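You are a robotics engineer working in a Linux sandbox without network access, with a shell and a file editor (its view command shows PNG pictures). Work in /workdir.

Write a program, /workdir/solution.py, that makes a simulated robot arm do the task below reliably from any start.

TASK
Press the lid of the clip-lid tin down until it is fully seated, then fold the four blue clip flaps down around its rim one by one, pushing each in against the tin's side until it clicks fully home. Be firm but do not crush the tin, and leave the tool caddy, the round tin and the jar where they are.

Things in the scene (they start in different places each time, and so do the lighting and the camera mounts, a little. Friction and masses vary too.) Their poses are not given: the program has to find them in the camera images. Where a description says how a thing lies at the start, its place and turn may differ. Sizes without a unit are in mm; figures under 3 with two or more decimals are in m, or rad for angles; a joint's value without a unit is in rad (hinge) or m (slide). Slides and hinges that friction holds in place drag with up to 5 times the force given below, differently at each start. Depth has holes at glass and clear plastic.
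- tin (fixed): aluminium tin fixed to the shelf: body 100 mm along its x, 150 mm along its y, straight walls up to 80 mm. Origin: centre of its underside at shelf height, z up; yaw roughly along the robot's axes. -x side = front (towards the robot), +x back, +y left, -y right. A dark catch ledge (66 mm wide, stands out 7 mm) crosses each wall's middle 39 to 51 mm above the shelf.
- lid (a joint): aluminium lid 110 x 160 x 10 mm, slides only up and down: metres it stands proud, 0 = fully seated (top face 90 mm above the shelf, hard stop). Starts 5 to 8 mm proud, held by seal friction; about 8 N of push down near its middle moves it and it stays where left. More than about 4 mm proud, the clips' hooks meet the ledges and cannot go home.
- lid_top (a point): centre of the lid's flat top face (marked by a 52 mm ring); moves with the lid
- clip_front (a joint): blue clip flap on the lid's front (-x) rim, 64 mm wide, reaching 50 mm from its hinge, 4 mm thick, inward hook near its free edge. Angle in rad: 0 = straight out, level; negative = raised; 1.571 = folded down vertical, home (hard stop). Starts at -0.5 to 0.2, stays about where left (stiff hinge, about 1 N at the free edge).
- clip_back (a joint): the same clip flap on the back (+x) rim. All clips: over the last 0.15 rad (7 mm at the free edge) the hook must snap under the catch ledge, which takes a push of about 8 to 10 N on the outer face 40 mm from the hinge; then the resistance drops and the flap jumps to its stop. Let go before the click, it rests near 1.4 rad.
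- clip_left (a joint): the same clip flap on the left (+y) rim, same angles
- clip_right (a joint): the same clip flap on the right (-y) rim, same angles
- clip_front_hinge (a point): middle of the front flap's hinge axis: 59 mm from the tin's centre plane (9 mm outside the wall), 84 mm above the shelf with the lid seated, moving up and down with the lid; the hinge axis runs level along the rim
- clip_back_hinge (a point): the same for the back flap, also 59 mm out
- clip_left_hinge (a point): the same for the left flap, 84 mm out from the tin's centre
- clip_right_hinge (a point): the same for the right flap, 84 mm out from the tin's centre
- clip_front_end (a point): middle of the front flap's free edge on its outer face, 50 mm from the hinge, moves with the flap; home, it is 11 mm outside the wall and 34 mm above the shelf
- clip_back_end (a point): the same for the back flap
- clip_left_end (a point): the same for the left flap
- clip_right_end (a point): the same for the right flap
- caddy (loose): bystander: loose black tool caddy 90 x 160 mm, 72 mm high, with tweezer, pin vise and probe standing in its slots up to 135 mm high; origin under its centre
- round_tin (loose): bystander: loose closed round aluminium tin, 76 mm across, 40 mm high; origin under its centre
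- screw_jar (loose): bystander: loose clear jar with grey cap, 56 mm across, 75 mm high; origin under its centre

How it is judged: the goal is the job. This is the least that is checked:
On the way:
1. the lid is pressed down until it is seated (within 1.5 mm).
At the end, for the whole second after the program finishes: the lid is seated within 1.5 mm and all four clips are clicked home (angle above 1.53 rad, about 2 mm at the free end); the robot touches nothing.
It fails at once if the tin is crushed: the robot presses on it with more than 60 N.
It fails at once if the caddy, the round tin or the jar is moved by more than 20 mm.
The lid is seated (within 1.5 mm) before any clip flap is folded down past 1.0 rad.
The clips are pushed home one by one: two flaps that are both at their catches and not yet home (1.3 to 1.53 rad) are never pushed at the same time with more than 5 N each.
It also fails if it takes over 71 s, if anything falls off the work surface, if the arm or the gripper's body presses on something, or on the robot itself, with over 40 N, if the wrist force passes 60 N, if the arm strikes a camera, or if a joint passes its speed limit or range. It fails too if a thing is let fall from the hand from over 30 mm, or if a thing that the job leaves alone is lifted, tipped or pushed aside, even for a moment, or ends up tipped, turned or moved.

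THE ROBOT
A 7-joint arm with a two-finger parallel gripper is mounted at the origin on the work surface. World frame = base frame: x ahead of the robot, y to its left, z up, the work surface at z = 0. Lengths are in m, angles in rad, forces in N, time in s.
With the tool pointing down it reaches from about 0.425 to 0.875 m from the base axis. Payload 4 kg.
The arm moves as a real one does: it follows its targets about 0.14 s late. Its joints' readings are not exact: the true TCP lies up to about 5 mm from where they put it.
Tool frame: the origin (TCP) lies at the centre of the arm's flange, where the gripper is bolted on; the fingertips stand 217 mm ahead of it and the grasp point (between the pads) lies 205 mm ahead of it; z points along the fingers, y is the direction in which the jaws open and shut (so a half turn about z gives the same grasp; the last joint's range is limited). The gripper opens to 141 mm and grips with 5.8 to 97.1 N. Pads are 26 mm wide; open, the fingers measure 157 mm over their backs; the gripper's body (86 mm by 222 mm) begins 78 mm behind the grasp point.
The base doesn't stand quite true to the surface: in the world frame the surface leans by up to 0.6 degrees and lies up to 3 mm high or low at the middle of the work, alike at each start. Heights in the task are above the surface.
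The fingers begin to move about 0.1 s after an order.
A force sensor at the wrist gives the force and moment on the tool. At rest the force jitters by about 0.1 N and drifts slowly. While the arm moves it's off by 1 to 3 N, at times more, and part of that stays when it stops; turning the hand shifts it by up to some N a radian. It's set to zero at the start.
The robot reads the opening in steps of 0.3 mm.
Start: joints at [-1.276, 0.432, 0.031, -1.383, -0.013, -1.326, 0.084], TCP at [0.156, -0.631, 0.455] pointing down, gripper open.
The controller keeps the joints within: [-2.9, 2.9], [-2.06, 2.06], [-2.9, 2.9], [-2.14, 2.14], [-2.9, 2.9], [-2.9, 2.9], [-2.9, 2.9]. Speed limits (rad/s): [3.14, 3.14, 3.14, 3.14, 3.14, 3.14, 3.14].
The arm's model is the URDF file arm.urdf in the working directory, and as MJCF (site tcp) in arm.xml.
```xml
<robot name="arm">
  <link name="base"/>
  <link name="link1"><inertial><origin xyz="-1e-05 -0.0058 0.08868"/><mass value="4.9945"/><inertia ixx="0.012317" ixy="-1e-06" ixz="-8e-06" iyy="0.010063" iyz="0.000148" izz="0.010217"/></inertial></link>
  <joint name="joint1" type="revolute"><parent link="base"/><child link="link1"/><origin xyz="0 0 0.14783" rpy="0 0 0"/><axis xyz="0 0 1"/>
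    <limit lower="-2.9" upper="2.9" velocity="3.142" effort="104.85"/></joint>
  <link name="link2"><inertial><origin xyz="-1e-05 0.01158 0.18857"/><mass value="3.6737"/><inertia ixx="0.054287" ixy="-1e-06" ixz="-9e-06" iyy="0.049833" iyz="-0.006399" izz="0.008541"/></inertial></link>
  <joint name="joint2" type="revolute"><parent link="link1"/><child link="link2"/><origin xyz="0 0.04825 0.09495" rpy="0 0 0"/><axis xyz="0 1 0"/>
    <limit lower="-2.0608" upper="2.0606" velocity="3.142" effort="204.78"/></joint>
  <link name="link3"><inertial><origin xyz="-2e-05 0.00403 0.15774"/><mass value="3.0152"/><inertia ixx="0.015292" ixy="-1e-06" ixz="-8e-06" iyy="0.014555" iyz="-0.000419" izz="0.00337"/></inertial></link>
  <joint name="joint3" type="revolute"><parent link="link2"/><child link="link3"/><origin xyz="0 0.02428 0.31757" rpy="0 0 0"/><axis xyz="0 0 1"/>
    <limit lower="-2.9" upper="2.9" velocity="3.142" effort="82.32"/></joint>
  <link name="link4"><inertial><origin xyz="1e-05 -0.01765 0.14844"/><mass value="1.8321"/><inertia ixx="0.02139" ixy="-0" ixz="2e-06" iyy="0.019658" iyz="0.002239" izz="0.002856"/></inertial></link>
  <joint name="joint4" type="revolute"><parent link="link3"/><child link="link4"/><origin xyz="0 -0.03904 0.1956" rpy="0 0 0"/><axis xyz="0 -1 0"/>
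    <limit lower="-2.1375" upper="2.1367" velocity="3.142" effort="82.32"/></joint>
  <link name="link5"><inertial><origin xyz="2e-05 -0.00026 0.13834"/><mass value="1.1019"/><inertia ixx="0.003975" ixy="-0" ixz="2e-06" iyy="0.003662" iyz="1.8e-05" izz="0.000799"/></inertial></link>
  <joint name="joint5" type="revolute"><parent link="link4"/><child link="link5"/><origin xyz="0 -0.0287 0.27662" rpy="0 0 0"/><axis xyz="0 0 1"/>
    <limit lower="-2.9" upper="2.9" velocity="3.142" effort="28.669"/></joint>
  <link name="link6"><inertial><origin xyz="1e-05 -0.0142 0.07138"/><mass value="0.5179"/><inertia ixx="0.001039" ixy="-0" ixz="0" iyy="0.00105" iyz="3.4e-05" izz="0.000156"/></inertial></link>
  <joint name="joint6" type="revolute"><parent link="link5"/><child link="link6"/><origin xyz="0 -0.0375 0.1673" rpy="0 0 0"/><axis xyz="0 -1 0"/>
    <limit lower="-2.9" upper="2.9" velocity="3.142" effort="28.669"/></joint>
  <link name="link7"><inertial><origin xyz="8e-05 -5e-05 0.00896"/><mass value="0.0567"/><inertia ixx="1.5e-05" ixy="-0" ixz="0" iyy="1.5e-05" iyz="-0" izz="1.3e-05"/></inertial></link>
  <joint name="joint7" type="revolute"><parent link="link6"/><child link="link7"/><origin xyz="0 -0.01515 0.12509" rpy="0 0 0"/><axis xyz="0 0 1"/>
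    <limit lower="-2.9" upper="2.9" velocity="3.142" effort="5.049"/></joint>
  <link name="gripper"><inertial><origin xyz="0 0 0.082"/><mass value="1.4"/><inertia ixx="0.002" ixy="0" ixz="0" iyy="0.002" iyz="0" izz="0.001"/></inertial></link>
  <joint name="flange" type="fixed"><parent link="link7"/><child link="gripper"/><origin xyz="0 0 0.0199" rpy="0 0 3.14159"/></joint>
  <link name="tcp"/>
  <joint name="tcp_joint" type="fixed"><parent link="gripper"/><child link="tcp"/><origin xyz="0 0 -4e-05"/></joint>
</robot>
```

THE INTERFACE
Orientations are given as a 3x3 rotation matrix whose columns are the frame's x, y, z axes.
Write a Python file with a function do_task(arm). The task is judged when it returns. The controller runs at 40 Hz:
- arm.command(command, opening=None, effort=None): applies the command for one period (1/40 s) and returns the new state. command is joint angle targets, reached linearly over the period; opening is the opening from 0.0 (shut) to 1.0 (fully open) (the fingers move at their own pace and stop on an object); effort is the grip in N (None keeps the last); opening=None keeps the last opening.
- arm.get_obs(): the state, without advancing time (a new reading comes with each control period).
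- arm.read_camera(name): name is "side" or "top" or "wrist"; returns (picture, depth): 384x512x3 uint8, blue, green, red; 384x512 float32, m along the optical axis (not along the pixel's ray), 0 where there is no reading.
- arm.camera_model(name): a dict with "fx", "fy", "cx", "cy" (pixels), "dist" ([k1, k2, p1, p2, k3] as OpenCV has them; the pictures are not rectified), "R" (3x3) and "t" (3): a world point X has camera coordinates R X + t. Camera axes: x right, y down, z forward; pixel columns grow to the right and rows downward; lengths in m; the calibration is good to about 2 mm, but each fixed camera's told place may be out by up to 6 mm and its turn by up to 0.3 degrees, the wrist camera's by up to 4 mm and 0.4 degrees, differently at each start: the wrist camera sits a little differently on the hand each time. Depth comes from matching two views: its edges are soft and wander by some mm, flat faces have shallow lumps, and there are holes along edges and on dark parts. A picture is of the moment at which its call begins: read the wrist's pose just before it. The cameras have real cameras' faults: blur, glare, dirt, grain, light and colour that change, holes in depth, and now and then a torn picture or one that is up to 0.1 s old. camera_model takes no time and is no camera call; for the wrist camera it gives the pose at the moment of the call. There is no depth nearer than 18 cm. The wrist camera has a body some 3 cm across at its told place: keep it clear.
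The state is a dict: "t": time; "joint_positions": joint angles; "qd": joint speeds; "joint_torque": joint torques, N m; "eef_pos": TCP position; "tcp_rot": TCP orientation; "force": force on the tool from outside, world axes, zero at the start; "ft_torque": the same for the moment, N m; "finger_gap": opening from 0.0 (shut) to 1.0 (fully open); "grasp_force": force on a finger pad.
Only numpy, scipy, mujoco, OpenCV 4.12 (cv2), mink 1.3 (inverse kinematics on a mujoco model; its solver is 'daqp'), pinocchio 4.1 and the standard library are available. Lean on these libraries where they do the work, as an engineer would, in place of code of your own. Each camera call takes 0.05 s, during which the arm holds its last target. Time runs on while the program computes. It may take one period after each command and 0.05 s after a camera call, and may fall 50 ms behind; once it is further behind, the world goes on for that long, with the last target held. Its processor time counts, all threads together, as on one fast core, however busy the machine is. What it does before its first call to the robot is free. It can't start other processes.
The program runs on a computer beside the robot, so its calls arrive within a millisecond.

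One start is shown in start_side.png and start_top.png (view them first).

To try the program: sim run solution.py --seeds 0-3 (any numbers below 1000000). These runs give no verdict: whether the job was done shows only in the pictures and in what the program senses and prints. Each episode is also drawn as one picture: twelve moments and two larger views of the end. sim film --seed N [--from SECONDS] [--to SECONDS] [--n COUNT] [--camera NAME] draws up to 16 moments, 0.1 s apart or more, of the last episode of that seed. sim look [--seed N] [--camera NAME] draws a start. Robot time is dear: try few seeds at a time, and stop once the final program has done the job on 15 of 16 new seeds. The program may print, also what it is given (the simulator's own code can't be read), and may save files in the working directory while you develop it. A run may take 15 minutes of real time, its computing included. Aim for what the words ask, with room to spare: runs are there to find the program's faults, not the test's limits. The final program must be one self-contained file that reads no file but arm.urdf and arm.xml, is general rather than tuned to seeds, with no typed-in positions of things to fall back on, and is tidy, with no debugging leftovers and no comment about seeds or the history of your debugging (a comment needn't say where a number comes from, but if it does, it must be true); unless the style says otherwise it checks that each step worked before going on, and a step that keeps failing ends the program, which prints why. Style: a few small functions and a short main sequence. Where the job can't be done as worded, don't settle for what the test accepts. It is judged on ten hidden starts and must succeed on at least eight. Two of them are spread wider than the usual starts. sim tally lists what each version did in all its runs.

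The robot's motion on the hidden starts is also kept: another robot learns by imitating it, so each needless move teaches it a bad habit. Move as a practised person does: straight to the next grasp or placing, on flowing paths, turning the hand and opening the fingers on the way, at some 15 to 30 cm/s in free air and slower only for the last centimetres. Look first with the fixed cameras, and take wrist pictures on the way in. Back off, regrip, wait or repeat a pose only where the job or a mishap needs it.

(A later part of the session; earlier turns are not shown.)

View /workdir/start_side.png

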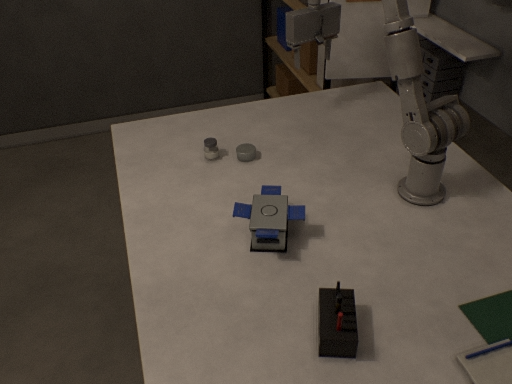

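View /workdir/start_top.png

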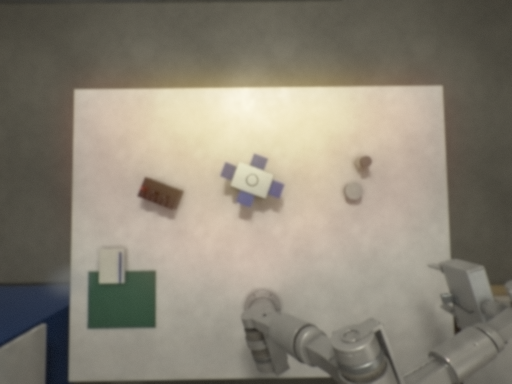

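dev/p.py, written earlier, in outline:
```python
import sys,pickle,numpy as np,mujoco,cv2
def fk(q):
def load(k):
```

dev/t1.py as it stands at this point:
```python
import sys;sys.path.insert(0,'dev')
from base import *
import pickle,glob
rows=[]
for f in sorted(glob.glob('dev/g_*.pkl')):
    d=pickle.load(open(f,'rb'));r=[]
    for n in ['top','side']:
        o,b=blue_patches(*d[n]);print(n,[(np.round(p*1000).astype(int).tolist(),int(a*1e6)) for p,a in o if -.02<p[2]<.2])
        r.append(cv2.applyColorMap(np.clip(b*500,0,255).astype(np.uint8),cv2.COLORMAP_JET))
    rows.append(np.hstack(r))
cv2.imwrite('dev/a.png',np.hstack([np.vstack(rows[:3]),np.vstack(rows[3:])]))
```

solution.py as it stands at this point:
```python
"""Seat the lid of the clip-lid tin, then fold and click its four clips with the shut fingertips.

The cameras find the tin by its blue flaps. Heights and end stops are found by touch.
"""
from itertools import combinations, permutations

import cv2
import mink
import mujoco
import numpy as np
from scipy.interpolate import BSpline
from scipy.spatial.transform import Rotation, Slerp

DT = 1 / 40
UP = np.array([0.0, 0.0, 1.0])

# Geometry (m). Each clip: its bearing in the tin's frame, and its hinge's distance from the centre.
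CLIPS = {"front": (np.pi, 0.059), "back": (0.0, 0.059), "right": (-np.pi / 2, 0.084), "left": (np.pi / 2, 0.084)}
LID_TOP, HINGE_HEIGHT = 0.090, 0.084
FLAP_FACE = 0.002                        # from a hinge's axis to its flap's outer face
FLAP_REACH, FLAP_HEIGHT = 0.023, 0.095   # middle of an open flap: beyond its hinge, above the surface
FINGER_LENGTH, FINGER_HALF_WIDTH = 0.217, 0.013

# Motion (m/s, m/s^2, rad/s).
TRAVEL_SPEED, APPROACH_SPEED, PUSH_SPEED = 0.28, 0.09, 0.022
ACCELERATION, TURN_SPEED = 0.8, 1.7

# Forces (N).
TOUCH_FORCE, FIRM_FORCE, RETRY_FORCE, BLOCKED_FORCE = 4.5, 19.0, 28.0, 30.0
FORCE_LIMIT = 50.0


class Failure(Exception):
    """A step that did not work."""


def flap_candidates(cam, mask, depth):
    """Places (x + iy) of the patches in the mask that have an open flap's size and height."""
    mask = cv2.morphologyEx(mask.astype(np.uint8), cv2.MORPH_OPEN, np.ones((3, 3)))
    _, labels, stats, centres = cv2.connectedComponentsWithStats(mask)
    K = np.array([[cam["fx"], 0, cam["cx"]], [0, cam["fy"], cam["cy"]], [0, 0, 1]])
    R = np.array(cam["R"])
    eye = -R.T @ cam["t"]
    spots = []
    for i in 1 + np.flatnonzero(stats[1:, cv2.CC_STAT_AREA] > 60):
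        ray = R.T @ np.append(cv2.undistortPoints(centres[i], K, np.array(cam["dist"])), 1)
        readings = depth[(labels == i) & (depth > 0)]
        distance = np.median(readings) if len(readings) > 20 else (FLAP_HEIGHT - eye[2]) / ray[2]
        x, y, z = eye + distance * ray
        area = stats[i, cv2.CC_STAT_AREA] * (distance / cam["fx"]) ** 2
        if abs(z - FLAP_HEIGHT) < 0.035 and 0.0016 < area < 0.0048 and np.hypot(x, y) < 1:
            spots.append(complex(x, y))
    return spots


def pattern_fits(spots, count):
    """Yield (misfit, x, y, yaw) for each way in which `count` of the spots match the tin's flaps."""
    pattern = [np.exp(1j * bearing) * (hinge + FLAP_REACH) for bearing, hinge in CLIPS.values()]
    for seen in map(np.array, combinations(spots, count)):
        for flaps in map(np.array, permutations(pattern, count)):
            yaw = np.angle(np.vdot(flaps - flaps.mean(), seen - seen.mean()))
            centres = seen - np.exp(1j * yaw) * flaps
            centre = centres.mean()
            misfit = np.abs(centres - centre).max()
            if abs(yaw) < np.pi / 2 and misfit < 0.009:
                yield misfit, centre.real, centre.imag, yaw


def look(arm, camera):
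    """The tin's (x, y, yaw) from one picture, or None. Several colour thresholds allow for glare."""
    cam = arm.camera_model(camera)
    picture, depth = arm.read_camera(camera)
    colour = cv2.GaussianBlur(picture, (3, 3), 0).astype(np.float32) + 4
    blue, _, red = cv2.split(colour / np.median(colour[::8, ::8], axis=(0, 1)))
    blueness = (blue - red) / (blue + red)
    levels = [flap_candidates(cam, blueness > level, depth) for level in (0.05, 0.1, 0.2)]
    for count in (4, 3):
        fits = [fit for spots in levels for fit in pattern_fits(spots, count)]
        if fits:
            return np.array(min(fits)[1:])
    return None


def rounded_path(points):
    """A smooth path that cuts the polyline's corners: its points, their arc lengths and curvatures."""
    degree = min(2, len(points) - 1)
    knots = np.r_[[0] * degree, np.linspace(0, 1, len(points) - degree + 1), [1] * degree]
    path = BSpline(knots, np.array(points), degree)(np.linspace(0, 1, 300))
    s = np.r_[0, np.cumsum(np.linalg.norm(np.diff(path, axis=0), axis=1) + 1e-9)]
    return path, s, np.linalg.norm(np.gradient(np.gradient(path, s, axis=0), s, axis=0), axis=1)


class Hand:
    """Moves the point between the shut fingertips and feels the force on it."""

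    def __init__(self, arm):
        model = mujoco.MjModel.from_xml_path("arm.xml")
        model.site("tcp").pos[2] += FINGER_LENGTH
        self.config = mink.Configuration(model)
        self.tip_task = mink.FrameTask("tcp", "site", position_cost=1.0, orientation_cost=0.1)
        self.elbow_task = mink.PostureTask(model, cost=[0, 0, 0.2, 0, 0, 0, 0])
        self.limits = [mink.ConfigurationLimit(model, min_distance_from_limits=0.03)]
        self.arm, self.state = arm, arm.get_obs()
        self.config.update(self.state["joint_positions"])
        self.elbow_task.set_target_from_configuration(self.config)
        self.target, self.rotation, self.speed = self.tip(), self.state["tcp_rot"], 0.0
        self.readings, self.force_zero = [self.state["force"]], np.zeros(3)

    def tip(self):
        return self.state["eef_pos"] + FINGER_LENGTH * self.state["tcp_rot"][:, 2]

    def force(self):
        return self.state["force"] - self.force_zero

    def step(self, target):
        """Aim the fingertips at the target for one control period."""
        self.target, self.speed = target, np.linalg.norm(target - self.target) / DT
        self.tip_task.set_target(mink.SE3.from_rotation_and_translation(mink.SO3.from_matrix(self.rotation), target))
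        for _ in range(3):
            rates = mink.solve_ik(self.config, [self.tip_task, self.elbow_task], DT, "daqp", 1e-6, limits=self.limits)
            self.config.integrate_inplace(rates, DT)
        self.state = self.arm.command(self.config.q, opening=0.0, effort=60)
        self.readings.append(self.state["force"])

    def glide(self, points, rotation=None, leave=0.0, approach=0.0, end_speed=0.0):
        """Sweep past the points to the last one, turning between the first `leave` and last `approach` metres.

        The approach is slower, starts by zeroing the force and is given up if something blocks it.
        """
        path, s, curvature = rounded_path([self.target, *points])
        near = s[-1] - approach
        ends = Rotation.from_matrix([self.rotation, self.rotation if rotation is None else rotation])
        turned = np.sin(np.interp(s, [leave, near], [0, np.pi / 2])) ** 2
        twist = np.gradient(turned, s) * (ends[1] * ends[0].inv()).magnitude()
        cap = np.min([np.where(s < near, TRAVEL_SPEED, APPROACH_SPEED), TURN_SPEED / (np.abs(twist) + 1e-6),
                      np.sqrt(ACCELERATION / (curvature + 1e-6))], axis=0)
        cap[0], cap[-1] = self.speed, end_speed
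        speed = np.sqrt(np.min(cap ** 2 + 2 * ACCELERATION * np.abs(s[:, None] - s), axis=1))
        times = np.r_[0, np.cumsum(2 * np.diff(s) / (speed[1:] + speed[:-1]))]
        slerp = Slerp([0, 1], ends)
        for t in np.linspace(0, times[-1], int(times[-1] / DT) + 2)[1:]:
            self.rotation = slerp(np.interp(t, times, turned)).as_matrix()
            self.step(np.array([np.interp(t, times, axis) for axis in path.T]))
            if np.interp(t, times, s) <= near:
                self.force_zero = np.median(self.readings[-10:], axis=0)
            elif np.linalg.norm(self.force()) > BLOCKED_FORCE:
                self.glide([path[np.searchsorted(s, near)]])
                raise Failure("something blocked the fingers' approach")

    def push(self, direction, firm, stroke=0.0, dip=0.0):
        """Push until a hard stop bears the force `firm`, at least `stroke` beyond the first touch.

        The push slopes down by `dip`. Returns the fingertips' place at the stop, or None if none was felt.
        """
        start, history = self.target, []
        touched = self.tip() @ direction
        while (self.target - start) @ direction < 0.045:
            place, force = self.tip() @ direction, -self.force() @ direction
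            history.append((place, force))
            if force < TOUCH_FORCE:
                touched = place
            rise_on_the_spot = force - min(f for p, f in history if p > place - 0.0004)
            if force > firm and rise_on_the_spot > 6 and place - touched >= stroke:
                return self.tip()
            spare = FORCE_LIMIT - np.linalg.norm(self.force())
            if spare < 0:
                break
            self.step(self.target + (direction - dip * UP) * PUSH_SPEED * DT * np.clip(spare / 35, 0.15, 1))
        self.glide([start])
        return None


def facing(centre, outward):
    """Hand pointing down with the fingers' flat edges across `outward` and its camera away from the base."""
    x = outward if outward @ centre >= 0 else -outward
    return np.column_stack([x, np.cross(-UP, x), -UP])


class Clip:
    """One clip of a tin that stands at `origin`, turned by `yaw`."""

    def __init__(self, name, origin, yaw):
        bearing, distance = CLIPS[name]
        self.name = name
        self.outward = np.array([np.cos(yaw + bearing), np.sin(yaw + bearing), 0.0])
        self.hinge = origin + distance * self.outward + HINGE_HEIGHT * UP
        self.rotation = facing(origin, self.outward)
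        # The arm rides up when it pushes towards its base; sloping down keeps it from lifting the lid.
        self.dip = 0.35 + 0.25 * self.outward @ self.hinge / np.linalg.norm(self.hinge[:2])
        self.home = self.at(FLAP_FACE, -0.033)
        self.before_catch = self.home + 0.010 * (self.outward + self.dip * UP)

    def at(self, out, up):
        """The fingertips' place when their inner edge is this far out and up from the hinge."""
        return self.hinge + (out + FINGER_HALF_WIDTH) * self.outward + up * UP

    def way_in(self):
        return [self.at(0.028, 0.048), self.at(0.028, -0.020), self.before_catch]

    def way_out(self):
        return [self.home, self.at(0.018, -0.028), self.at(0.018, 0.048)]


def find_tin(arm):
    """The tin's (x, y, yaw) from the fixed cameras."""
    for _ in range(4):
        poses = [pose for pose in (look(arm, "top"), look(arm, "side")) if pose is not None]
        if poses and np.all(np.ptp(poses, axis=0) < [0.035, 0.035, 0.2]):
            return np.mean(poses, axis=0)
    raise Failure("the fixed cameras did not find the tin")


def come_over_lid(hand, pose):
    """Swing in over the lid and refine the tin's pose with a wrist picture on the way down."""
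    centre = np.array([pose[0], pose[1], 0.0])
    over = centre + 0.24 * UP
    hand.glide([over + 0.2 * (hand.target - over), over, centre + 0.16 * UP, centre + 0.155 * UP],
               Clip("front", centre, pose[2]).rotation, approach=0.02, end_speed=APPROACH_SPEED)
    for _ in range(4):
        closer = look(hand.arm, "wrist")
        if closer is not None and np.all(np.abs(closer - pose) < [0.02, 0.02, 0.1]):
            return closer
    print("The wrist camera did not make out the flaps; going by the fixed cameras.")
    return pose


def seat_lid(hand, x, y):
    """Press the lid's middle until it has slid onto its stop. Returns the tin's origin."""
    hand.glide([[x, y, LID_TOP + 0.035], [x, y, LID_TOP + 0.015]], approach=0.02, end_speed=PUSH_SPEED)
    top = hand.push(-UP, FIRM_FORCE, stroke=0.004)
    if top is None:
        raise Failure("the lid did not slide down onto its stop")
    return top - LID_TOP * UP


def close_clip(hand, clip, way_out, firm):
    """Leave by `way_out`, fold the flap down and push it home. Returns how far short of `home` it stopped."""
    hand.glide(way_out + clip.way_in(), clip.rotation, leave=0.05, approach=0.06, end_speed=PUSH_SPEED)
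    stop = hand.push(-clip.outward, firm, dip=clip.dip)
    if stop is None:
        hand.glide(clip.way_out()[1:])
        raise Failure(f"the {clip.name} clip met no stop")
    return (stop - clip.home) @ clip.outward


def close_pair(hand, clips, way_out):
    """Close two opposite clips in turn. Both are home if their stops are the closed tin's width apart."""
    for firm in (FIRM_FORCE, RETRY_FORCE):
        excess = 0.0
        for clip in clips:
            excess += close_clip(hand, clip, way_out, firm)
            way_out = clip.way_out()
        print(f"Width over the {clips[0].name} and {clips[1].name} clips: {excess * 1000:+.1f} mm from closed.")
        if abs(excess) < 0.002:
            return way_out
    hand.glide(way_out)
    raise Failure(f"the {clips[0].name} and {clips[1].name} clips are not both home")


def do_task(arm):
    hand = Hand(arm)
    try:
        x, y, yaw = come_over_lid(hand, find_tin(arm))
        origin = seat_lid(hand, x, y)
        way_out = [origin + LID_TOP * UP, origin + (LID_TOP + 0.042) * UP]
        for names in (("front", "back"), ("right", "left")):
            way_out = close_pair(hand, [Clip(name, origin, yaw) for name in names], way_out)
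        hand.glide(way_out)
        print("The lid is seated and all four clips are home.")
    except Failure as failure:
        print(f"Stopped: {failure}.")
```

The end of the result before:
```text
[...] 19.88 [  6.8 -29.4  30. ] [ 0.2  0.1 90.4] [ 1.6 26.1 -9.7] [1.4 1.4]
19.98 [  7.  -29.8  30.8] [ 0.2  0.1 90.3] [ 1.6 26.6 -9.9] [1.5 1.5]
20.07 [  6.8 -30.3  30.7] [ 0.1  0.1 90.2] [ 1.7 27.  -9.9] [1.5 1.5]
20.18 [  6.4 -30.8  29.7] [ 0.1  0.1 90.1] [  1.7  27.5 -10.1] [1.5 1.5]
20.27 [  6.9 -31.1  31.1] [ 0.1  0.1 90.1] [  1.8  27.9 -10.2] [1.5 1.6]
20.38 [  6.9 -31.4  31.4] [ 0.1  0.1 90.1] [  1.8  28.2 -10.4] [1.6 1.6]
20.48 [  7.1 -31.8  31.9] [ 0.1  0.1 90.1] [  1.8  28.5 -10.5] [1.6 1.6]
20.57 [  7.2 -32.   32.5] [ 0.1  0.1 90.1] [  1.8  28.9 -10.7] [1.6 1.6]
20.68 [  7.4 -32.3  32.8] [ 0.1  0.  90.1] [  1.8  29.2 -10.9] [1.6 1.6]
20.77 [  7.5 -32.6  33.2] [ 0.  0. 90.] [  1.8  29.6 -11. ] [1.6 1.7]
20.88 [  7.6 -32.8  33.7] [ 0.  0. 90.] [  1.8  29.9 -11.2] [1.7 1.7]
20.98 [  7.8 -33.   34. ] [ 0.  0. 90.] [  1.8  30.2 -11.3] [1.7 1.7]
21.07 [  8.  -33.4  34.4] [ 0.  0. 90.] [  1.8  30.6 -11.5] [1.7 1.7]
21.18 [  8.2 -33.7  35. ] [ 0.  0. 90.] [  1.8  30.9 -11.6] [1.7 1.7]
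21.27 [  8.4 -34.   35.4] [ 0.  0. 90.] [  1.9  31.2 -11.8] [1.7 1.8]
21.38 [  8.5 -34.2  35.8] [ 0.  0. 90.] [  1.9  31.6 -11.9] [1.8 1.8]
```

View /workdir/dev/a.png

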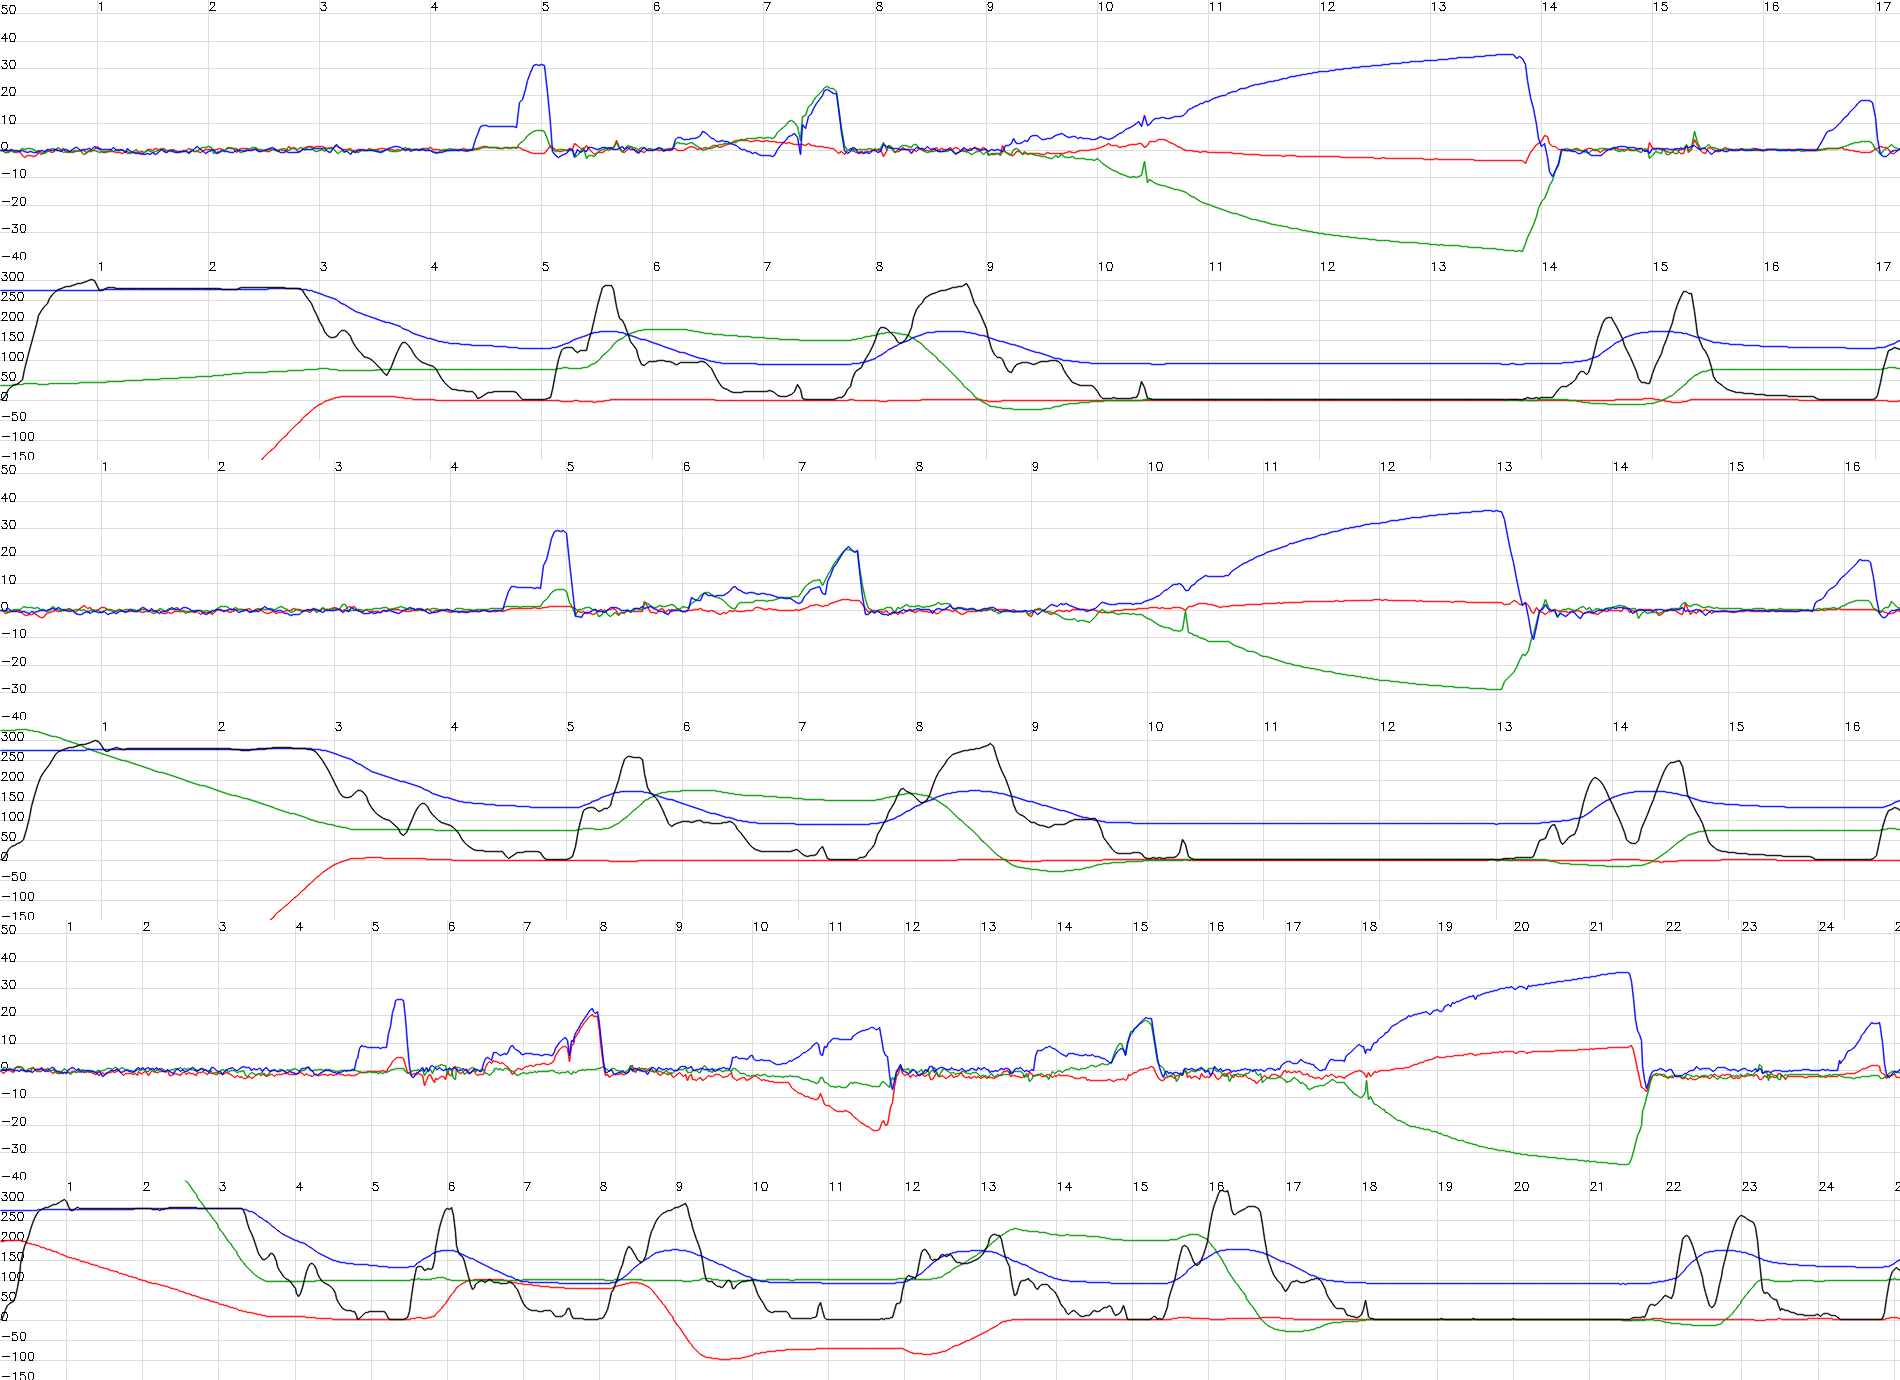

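```bash
cd /workdir; python3 - <<'E'
s=open('solution.py').read()
a=s.index("        start, history = self.target, []");b=s.index("            spare = FORCE_LIMIT")
s=s[:a]+'''        start, places, forces = self.target, np.empty(0), np.empty(0)
        while (self.target - start) @ direction < 0.045:
            places = np.append(places, self.tip() @ direction)
            forces = np.append(forces, -self.force() @ direction)
            if forces[-1] > firm:
                rise_on_the_spot = forces[-1] - forces[places > places.max() - 0.0005].min()
                travel = places.max() - places[forces > TOUCH_FORCE][0]
                if rise_on_the_spot > 6 and travel >= stroke:
                    return places.max()
'''+s[b:]
s=s.replace("Returns the fingertips' place at the stop, or None if none was felt.","Returns the stop's coordinate along `direction`, or None if none was felt.")
s=s.replace('''    top = hand.push(-UP, FIRM_FORCE, stroke=0.004)
    if top is None:
''','''    stop = hand.push(-UP, FIRM_FORCE, stroke=0.003)
    if stop is None:
''').replace("return top - LID_TOP * UP","return np.array([x, y, -stop - LID_TOP])")
s=s.replace("return (stop - clip.home) @ clip.outward","return -stop - clip.home @ clip.outward")
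s=s.replace("0.35 + 0.25 * self","0.25 + 0.22 * self").replace("4.5, 19.0, 28.0","4.5, 17.0, 26.0")
s=s.replace("LID_TOP + 0.015]], approach=0.02","LID_TOP + 0.015]], approach=0.04")
open('solution.py','w').write(s)
t=open('dev/tail.py').read()
t=t.replace("    p=P()\n","""    p=P()
    ini=Clip.__init__
    def init(s,name,o,yaw): p.note=(o,Rotation.from_euler('z',yaw).as_matrix()); ini(s,name,o,yaw)
    Clip.__init__=init
""")
open('dev/tail.py','w').write(t)
E
cat solution.py dev/probe.py dev/tail.py > dev/logged.py; sim run dev/logged.py --seeds 2-3 | tee dev/o.txt;  sim run dev/logged.py --seeds 12-14 | tee -a dev/o.txt; python3 dev/p.py $(awk '/ log /{print $2}' dev/o.txt | tail -4)
```

View /workdir/dev/a.png

```text
seed 2: ran (22.12 s)
  peaks (forces smoothed over 0.04 s; joint_speed as a share of its limit): {'wrist_N': 25.31, 'joint_speed': 0.59}
  printed:
    origin [ 0.5427 -0.006   0.0028]
    Width over the front and back clips: +0.1 mm from closed.
    Width over the right and left clips: +0.0 mm from closed.
    The lid is seated and all four clips are home.
    probe: touch 0.17 stop 0.02 mm
    log 24342
seed 3: ran (22.22 s)
  peaks (forces smoothed over 0.04 s; joint_speed as a share of its limit): {'wrist_N': 26.81, 'joint_speed': 0.62}
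  printed:
    origin [ 0.5326 -0.0016  0.0028]
    Width over the front and back clips: +0.2 mm from closed.
    Width over the right and left clips: +0.0 mm from closed.
    The lid is seated and all four clips are home.
    probe: touch 0.16 stop -0.01 mm
    log 67677
seed 2 drawn, picture: /workdir/pics/film_38_2.png
seed 3 drawn, picture: /workdir/pics/film_38_3.png
2 run
seed 12: ran (22.75 s)
  peaks (forces smoothed over 0.04 s; joint_speed as a share of its limit): {'wrist_N': 24.7, 'joint_speed': 0.58}
  printed:
    origin [0.5781 0.0836 0.0035]
    Width over the front and back clips: +0.1 mm from closed.
    Width over the right and left clips: +0.1 mm from closed.
    The lid is seated and all four clips are home.
    probe: touch 0.21 stop 0.04 mm
    log 69906
seed 13: ran (22.57 s)
  peaks (forces smoothed over 0.04 s; joint_speed as a share of its limit): {'wrist_N': 26.71, 'joint_speed': 0.62}
  printed:
    origin [0.5002 0.1893 0.0039]
    Width over the front and back clips: +0.1 mm from closed.
    Width over the right and left clips: -0.1 mm from closed.
    The lid is seated and all four clips are home.
    probe: touch 0.19 stop 0.02 mm
    log 96611
seed 14: ran (22.45 s)
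  peaks (forces smoothed over 0.04 s; joint_speed as a share of its limit): {'wrist_N': 28.66, 'joint_speed': 0.48}
  printed:
    origin [0.5187 0.0385 0.0029]
    Width over the front and back clips: +0.1 mm from closed.
    Width over the right and left clips: +0.1 mm from closed.
    The lid is seated and all four clips are home.
    probe: touch 0.16 stop 0.05 mm
    log 44978
seed 12 drawn, picture: /workdir/pics/film_41_12.png
seed 13 drawn, picture: /workdir/pics/film_41_13.png
seed 14 drawn, picture: /workdir/pics/film_41_14.png
3 run
```

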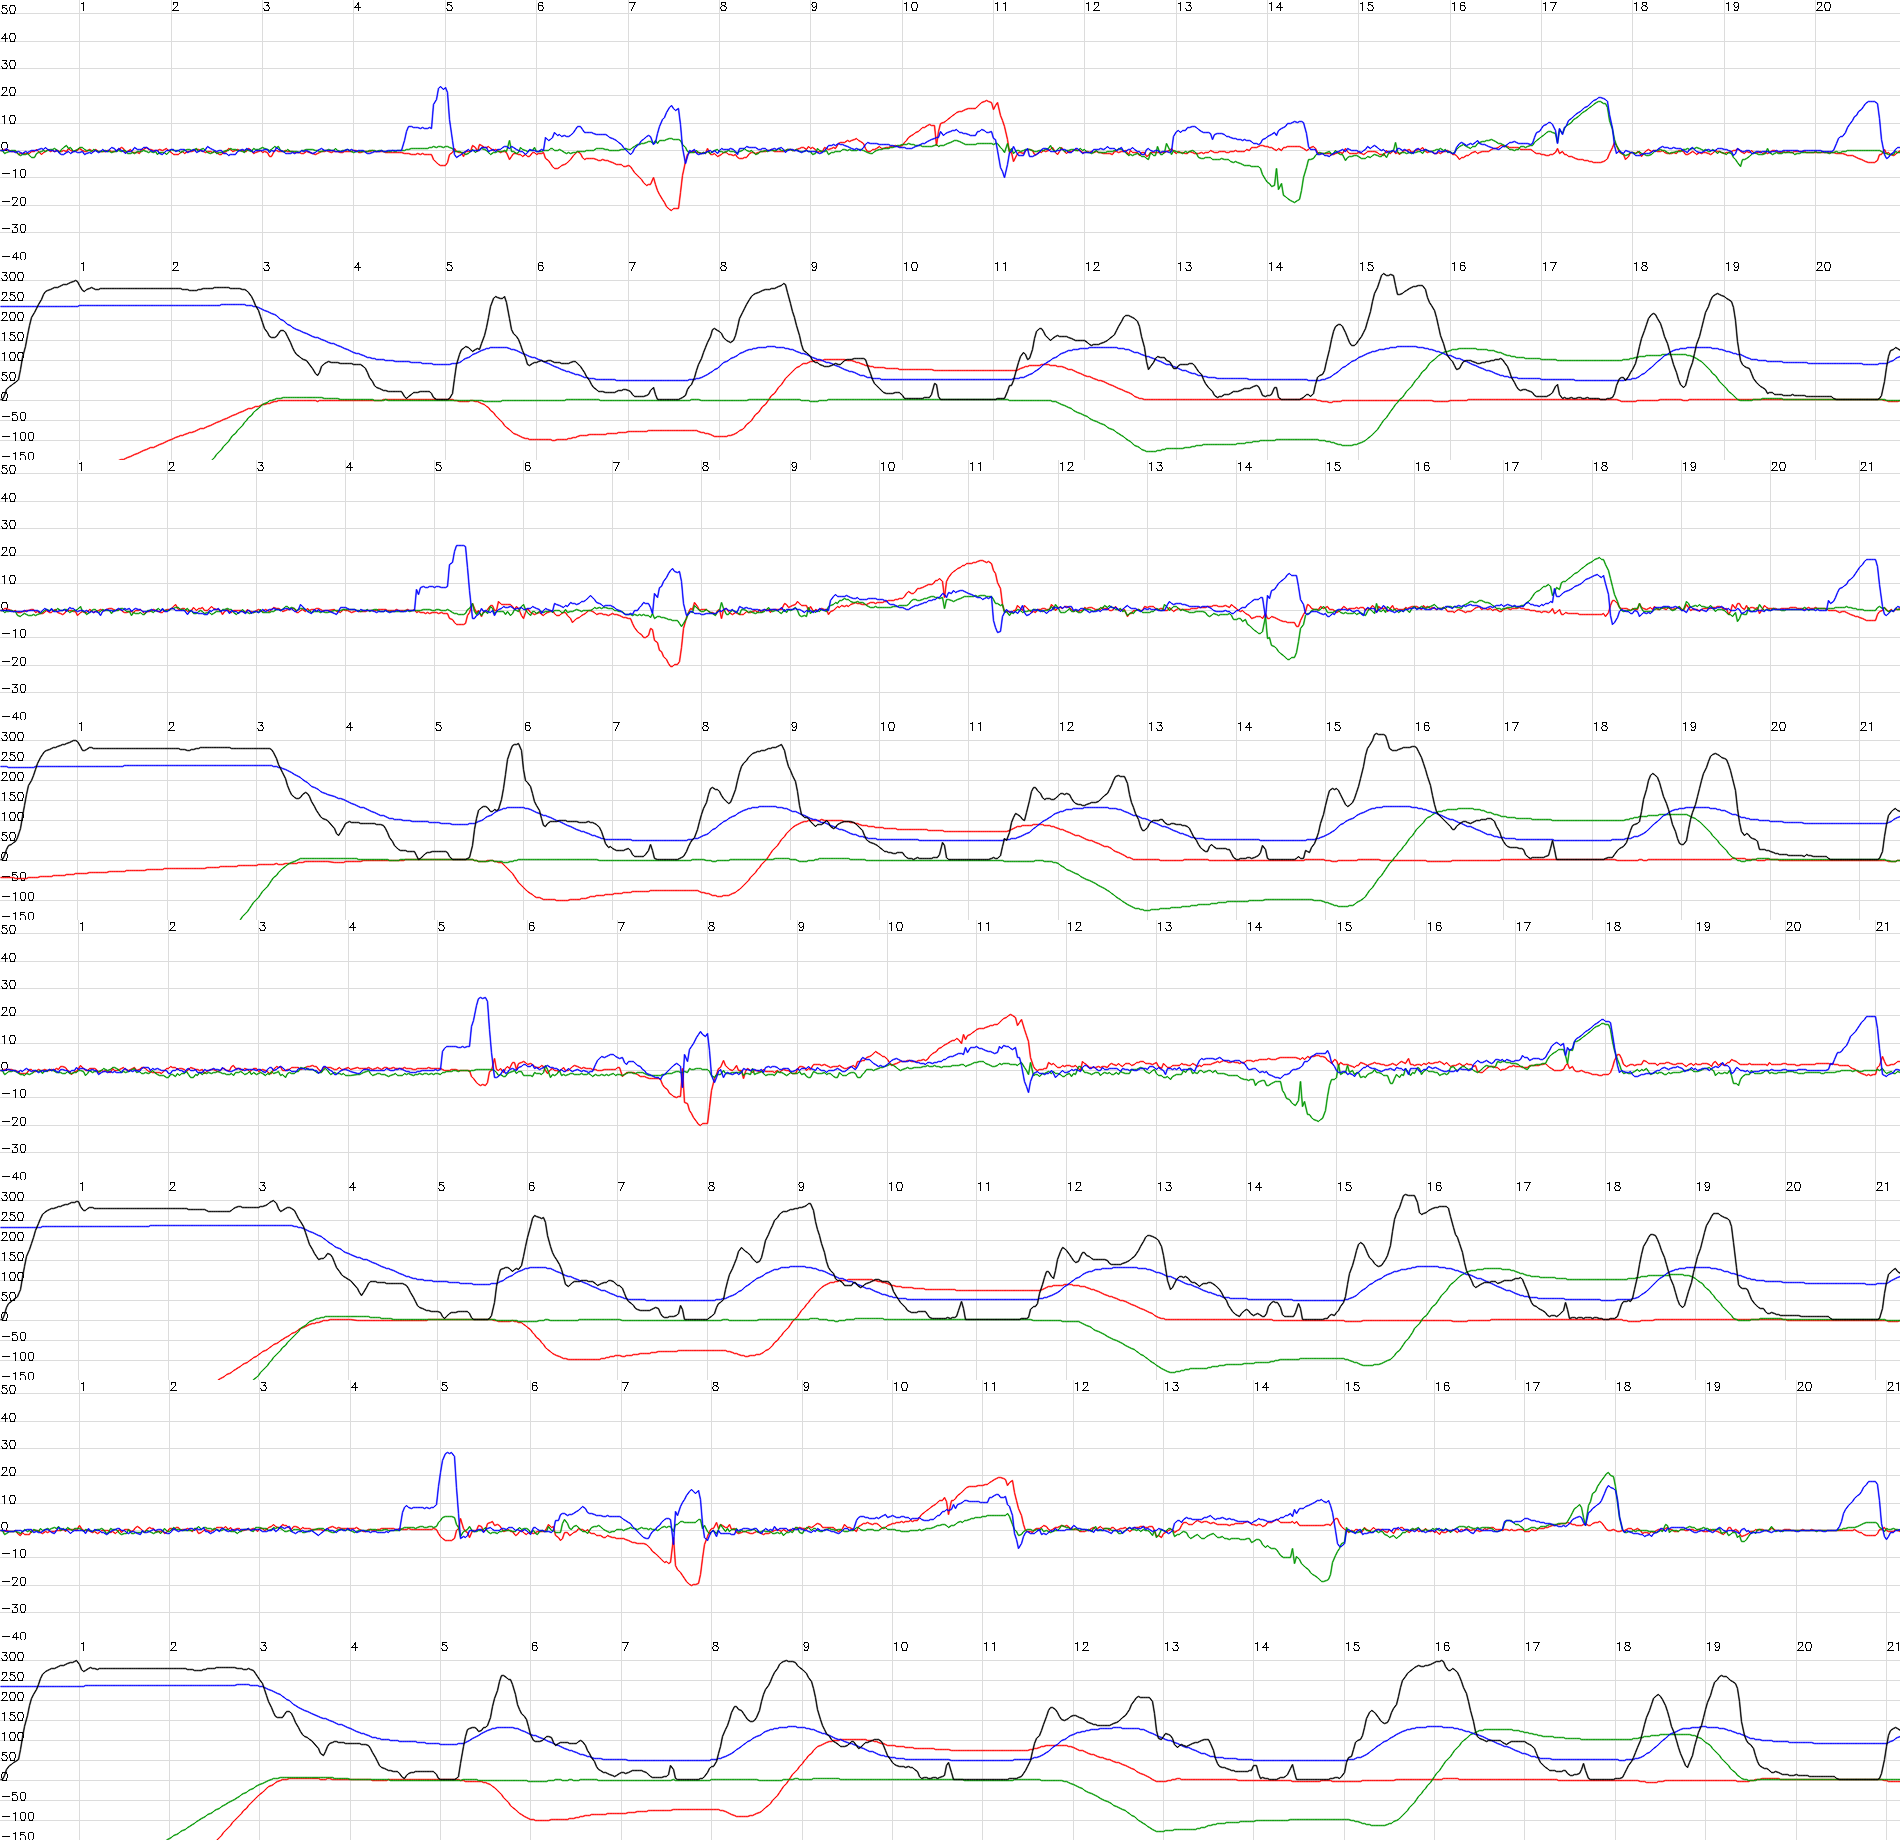

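```bash
cd /workdir; python3 - <<'E'
s=open('solution.py').read()
s=s.replace('''    def way_in(self):
''','''    def way_in(self):
        """Down onto the open flap and round its hinge, about within the room the flap itself sweeps."""
''')
s=s.replace('''        return [self.home, self.at(0.018, -0.028), self.at(0.018, 0.048)]''','''        """Level off the flap before rising, so as not to drag the lid up."""
        return [self.at(0.004, -0.036), self.at(0.018, -0.036), self.at(0.018, 0.048)]''')
open('solution.py','w').write(s)
E
cat > dev/t4.py <<'E'
import sys;sys.path[:0]=['dev','.']
from p import load
import solution as S, numpy as np,pickle,glob,time
np.set_printoptions(precision=2,suppress=True,linewidth=170)
for k in '24342 67677 69906 96611 44978'.split():
    t,F,P,C,log,pics=load(k);q=np.array([o['joint_positions'] for _,o in log])
    print(k,'min z %.1f outer edge below 77mm: %.1f %.1f'%(P[:,2].min(),P[P[:,2]<77,1].max()+13,P[P[:,2]<77,1].min()-13),abs(q).max(0),np.sort(np.diff(t))[-3:])
class A:
    def __init__(s,d):s.d=d
    def camera_model(s,n):return s.d[n][0]
    def read_camera(s,n):return s.d[n][1:]
    def get_obs(s):return s.d['obs']
    def command(s,q,**k): s.Q.append(q.copy()); return s.d['obs']
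miss=0;D=[]
for f in sorted(glob.glob('dev/g_*.pkl')):
    a=A(pickle.load(open(f,'rb')));p=[S.look(a,n) for n in('top','side')]
    if any(x is None for x in p):print('miss',p)
    else:D.append(abs(p[0]-p[1]))
print(np.max(D,0)*1e3)
from p import fk,d
for x,y,yaw in [(.48,0,0),(.46,.1,.3),(.5,.25,-.9),(.5,-.25,.9),(.68,.28,.4),(.68,-.28,-.9)]:
    a.Q=[];h=S.Hand(a);o=np.array([x,y,0]);E=[];st=h.step
    def step(t): st(t);E.append([np.linalg.norm(fk(a.Q[-1])-t)*1e3,np.degrees(np.arccos(min(1,-d.site_xmat[0][8])))])
    h.step=step;h.glide([o+.2*S.UP],S.Clip('front',o,yaw).rotation);w=[o+.15*S.UP];T=[]
    for n in S.CLIPS:
        c=S.Clip(n,o,yaw);h.glide(w+c.way_in(),c.rotation,.05,.06);h.glide([c.home-.01*c.outward]);T.append(E[-1][1]);w=c.way_out()
    print(x,y,yaw,np.max(E,0),np.array(T),abs(np.array(a.Q)).max(0),abs(np.diff(a.Q,axis=0)).max()*40)
E
python3 dev/t4.py
```

View /workdir/pics/film_41_13.png

```text
24342 min z 49.0 outer edge below 77mm: 138.7 -138.8 [1.27 0.52 0.04 2.05 0.03 1.32 1.08] [0.03 0.03 0.07]
67677 min z 48.6 outer edge below 77mm: 138.7 -133.5 [1.27 0.52 0.04 2.11 0.03 1.32 1.52] [0.03 0.03 0.07]
69906 min z 49.1 outer edge below 77mm: 139.1 -133.0 [1.27 0.58 0.04 1.95 0.03 1.32 1.04] [0.03 0.03 0.08]
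96611 min z 48.7 outer edge below 77mm: 139.0 -134.5 [1.27 0.52 0.04 2.11 0.03 1.32 1.48] [0.03 0.03 0.07]
44978 min z 48.3 outer edge below 77mm: 137.6 -136.5 [1.27 0.49 0.04 2.11 0.03 1.32 1.4 ] [0.03 0.03 0.07]
miss [array([ 0.56,  0.22, -0.32]), None]
[12.22  9.56 29.19]
0.48 0 0 [21.16 48.8 ] [ 4.92  0.    0.   45.04] [1.27 0.49 0.04 2.11 1.16 1.32 2.87] 2.0129926970732637
0.46 0.1 0.3 [5.45 9.84] [6.22 0.   0.   0.  ] [1.27 0.44 0.03 2.11 0.05 1.32 1.86] 1.4760865087046104
0.5 0.25 -0.9 [0.16 0.32] [0. 0. 0. 0.] [1.27 0.61 0.03 2.11 0.02 1.32 1.64] 1.6101581561438394
0.5 -0.25 0.9 [0.16 0.32] [0. 0. 0. 0.] [1.27 0.61 0.03 2.11 0.02 1.32 1.44] 1.5130738600178373
0.68 0.28 0.4 [0.   0.16] [0. 0. 0. 0.] [1.27 0.9  0.03 1.9  0.03 1.35 1.81] 1.5580738305859976
0.68 -0.28 -0.9 [0.   0.16] [0. 0. 0. 0.] [1.27 0.88 0.03 1.58 0.03 1.35 1.14] 1.8266476310522783
```

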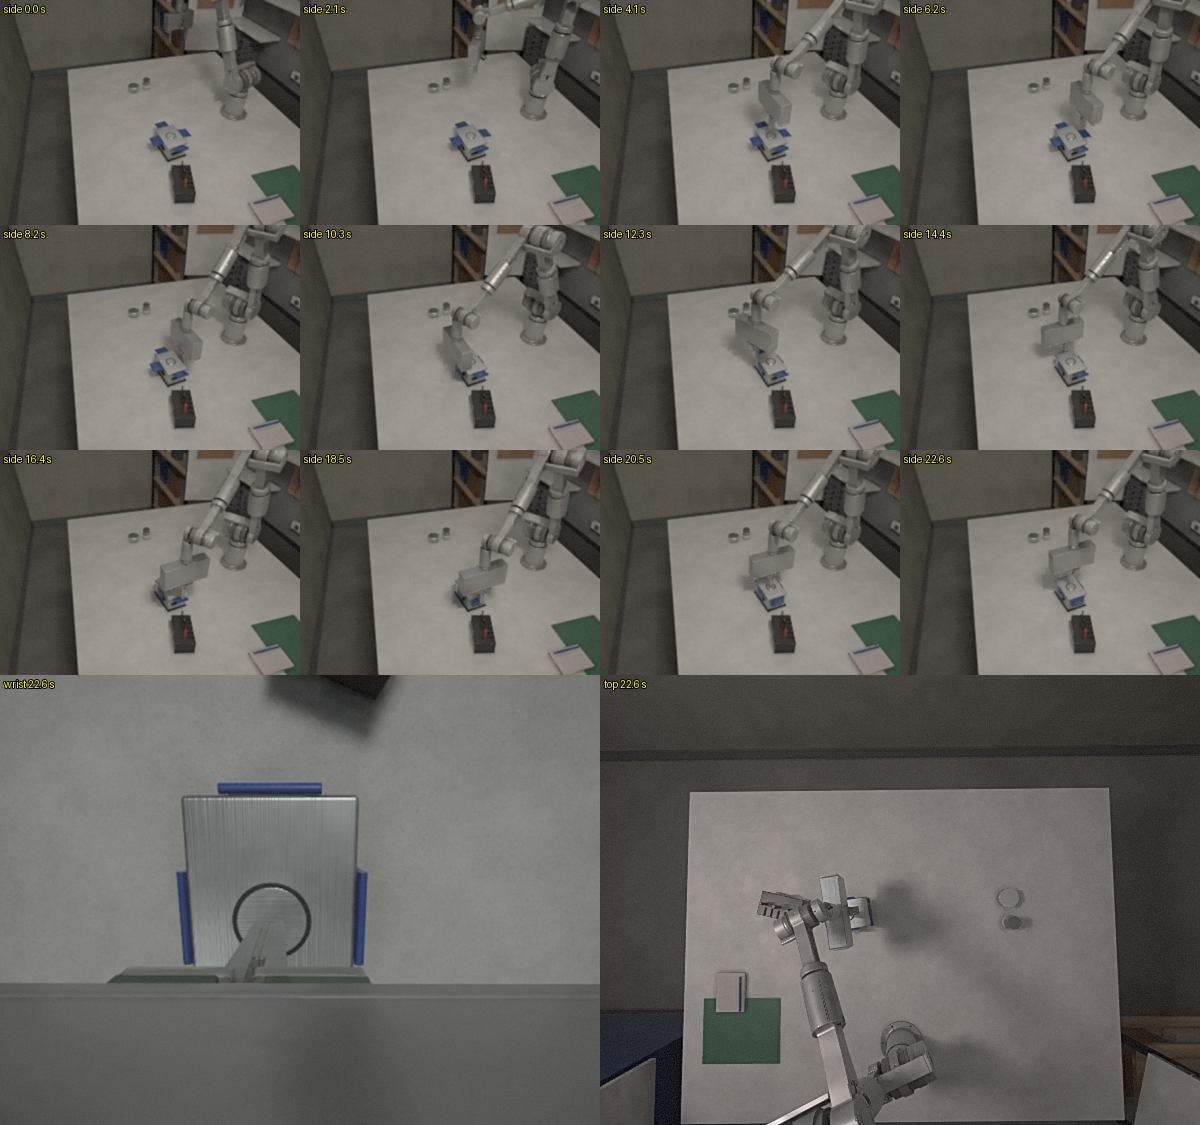

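```bash
cd /workdir; python3 - <<'E'
s=open('solution.py').read()
a=s.index("def facing(");b=s.index("    return np.column_stack")
s=s[:a]+'''def heading(angle):
    return np.array([np.cos(angle), np.sin(angle), 0.0])


def facing(centre, axis):
    """Hand pointing down, the fingers' straight edges facing along `axis`, its camera away from the base."""
    x = axis if axis @ centre >= 0 else -axis
'''+s[b:]
s=s.replace("np.array([np.cos(yaw + bearing), np.sin(yaw + bearing), 0.0])","heading(yaw + bearing)").replace("facing(origin, self.outward)","facing(origin, heading(yaw + bearing % np.pi))")
open('solution.py','w').write(s)
E
python3 dev/t4.py | tail -6; cat solution.py dev/probe.py dev/tail.py > dev/logged.py; sim run dev/logged.py --seeds 7 | tee dev/o.txt;  sim run dev/logged.py --seeds 25 | tee -a dev/o.txt; python3 dev/p.py $(awk '/ log /{print $2}' dev/o.txt)
```

View /workdir/dev/a.png

```text
0.48 0 0 [4.66 8.52] [4.92 0.   0.   0.  ] [1.27 0.45 0.03 2.11 0.04 1.32 1.72] 2.0390336371829054
0.46 0.1 0.3 [5.45 9.84] [6.22 0.   0.   0.  ] [1.27 0.44 0.03 2.11 0.05 1.32 1.86] 1.4760865087046104
0.5 0.25 -0.9 [0.16 0.32] [0. 0. 0. 0.] [1.27 0.61 0.03 2.11 0.02 1.32 1.64] 1.610158156143835
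0.5 -0.25 0.9 [0.16 0.32] [0. 0. 0. 0.] [1.27 0.61 0.03 2.11 0.02 1.32 1.44] 1.513073860017835
0.68 0.28 0.4 [0.   0.16] [0. 0. 0. 0.] [1.27 0.9  0.03 1.9  0.03 1.35 1.81] 1.558073830586002
0.68 -0.28 -0.9 [0.   0.16] [0. 0. 0. 0.] [1.27 0.88 0.03 1.58 0.03 1.35 1.14] 1.8266476310522783
seed 7: ran (23.15 s)
  peaks (forces smoothed over 0.04 s; joint_speed as a share of its limit): {'wrist_N': 26.62, 'joint_speed': 0.6}
  printed:
    origin [0.5745 0.1931 0.0043]
    Width over the front and back clips: -0.1 mm from closed.
    Width over the right and left clips: +0.1 mm from closed.
    The lid is seated and all four clips are home.
    probe: touch 0.23 stop 0.08 mm
    log 90701
seed 7 drawn, picture: /workdir/pics/film_42_7.png
1 run
seed 25: ran (22.2 s)
  peaks (forces smoothed over 0.04 s; joint_speed as a share of its limit): {'wrist_N': 26.57, 'joint_speed': 0.61}
  printed:
    origin [ 0.5683 -0.2236  0.0015]
    Width over the front and back clips: +0.1 mm from closed.
    Width over the right and left clips: -0.0 mm from closed.
    The lid is seated and all four clips are home.
    probe: touch 0.22 stop 0.09 mm
    log 39529
seed 25 drawn, picture: /workdir/pics/film_43_25.png
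1 run
```

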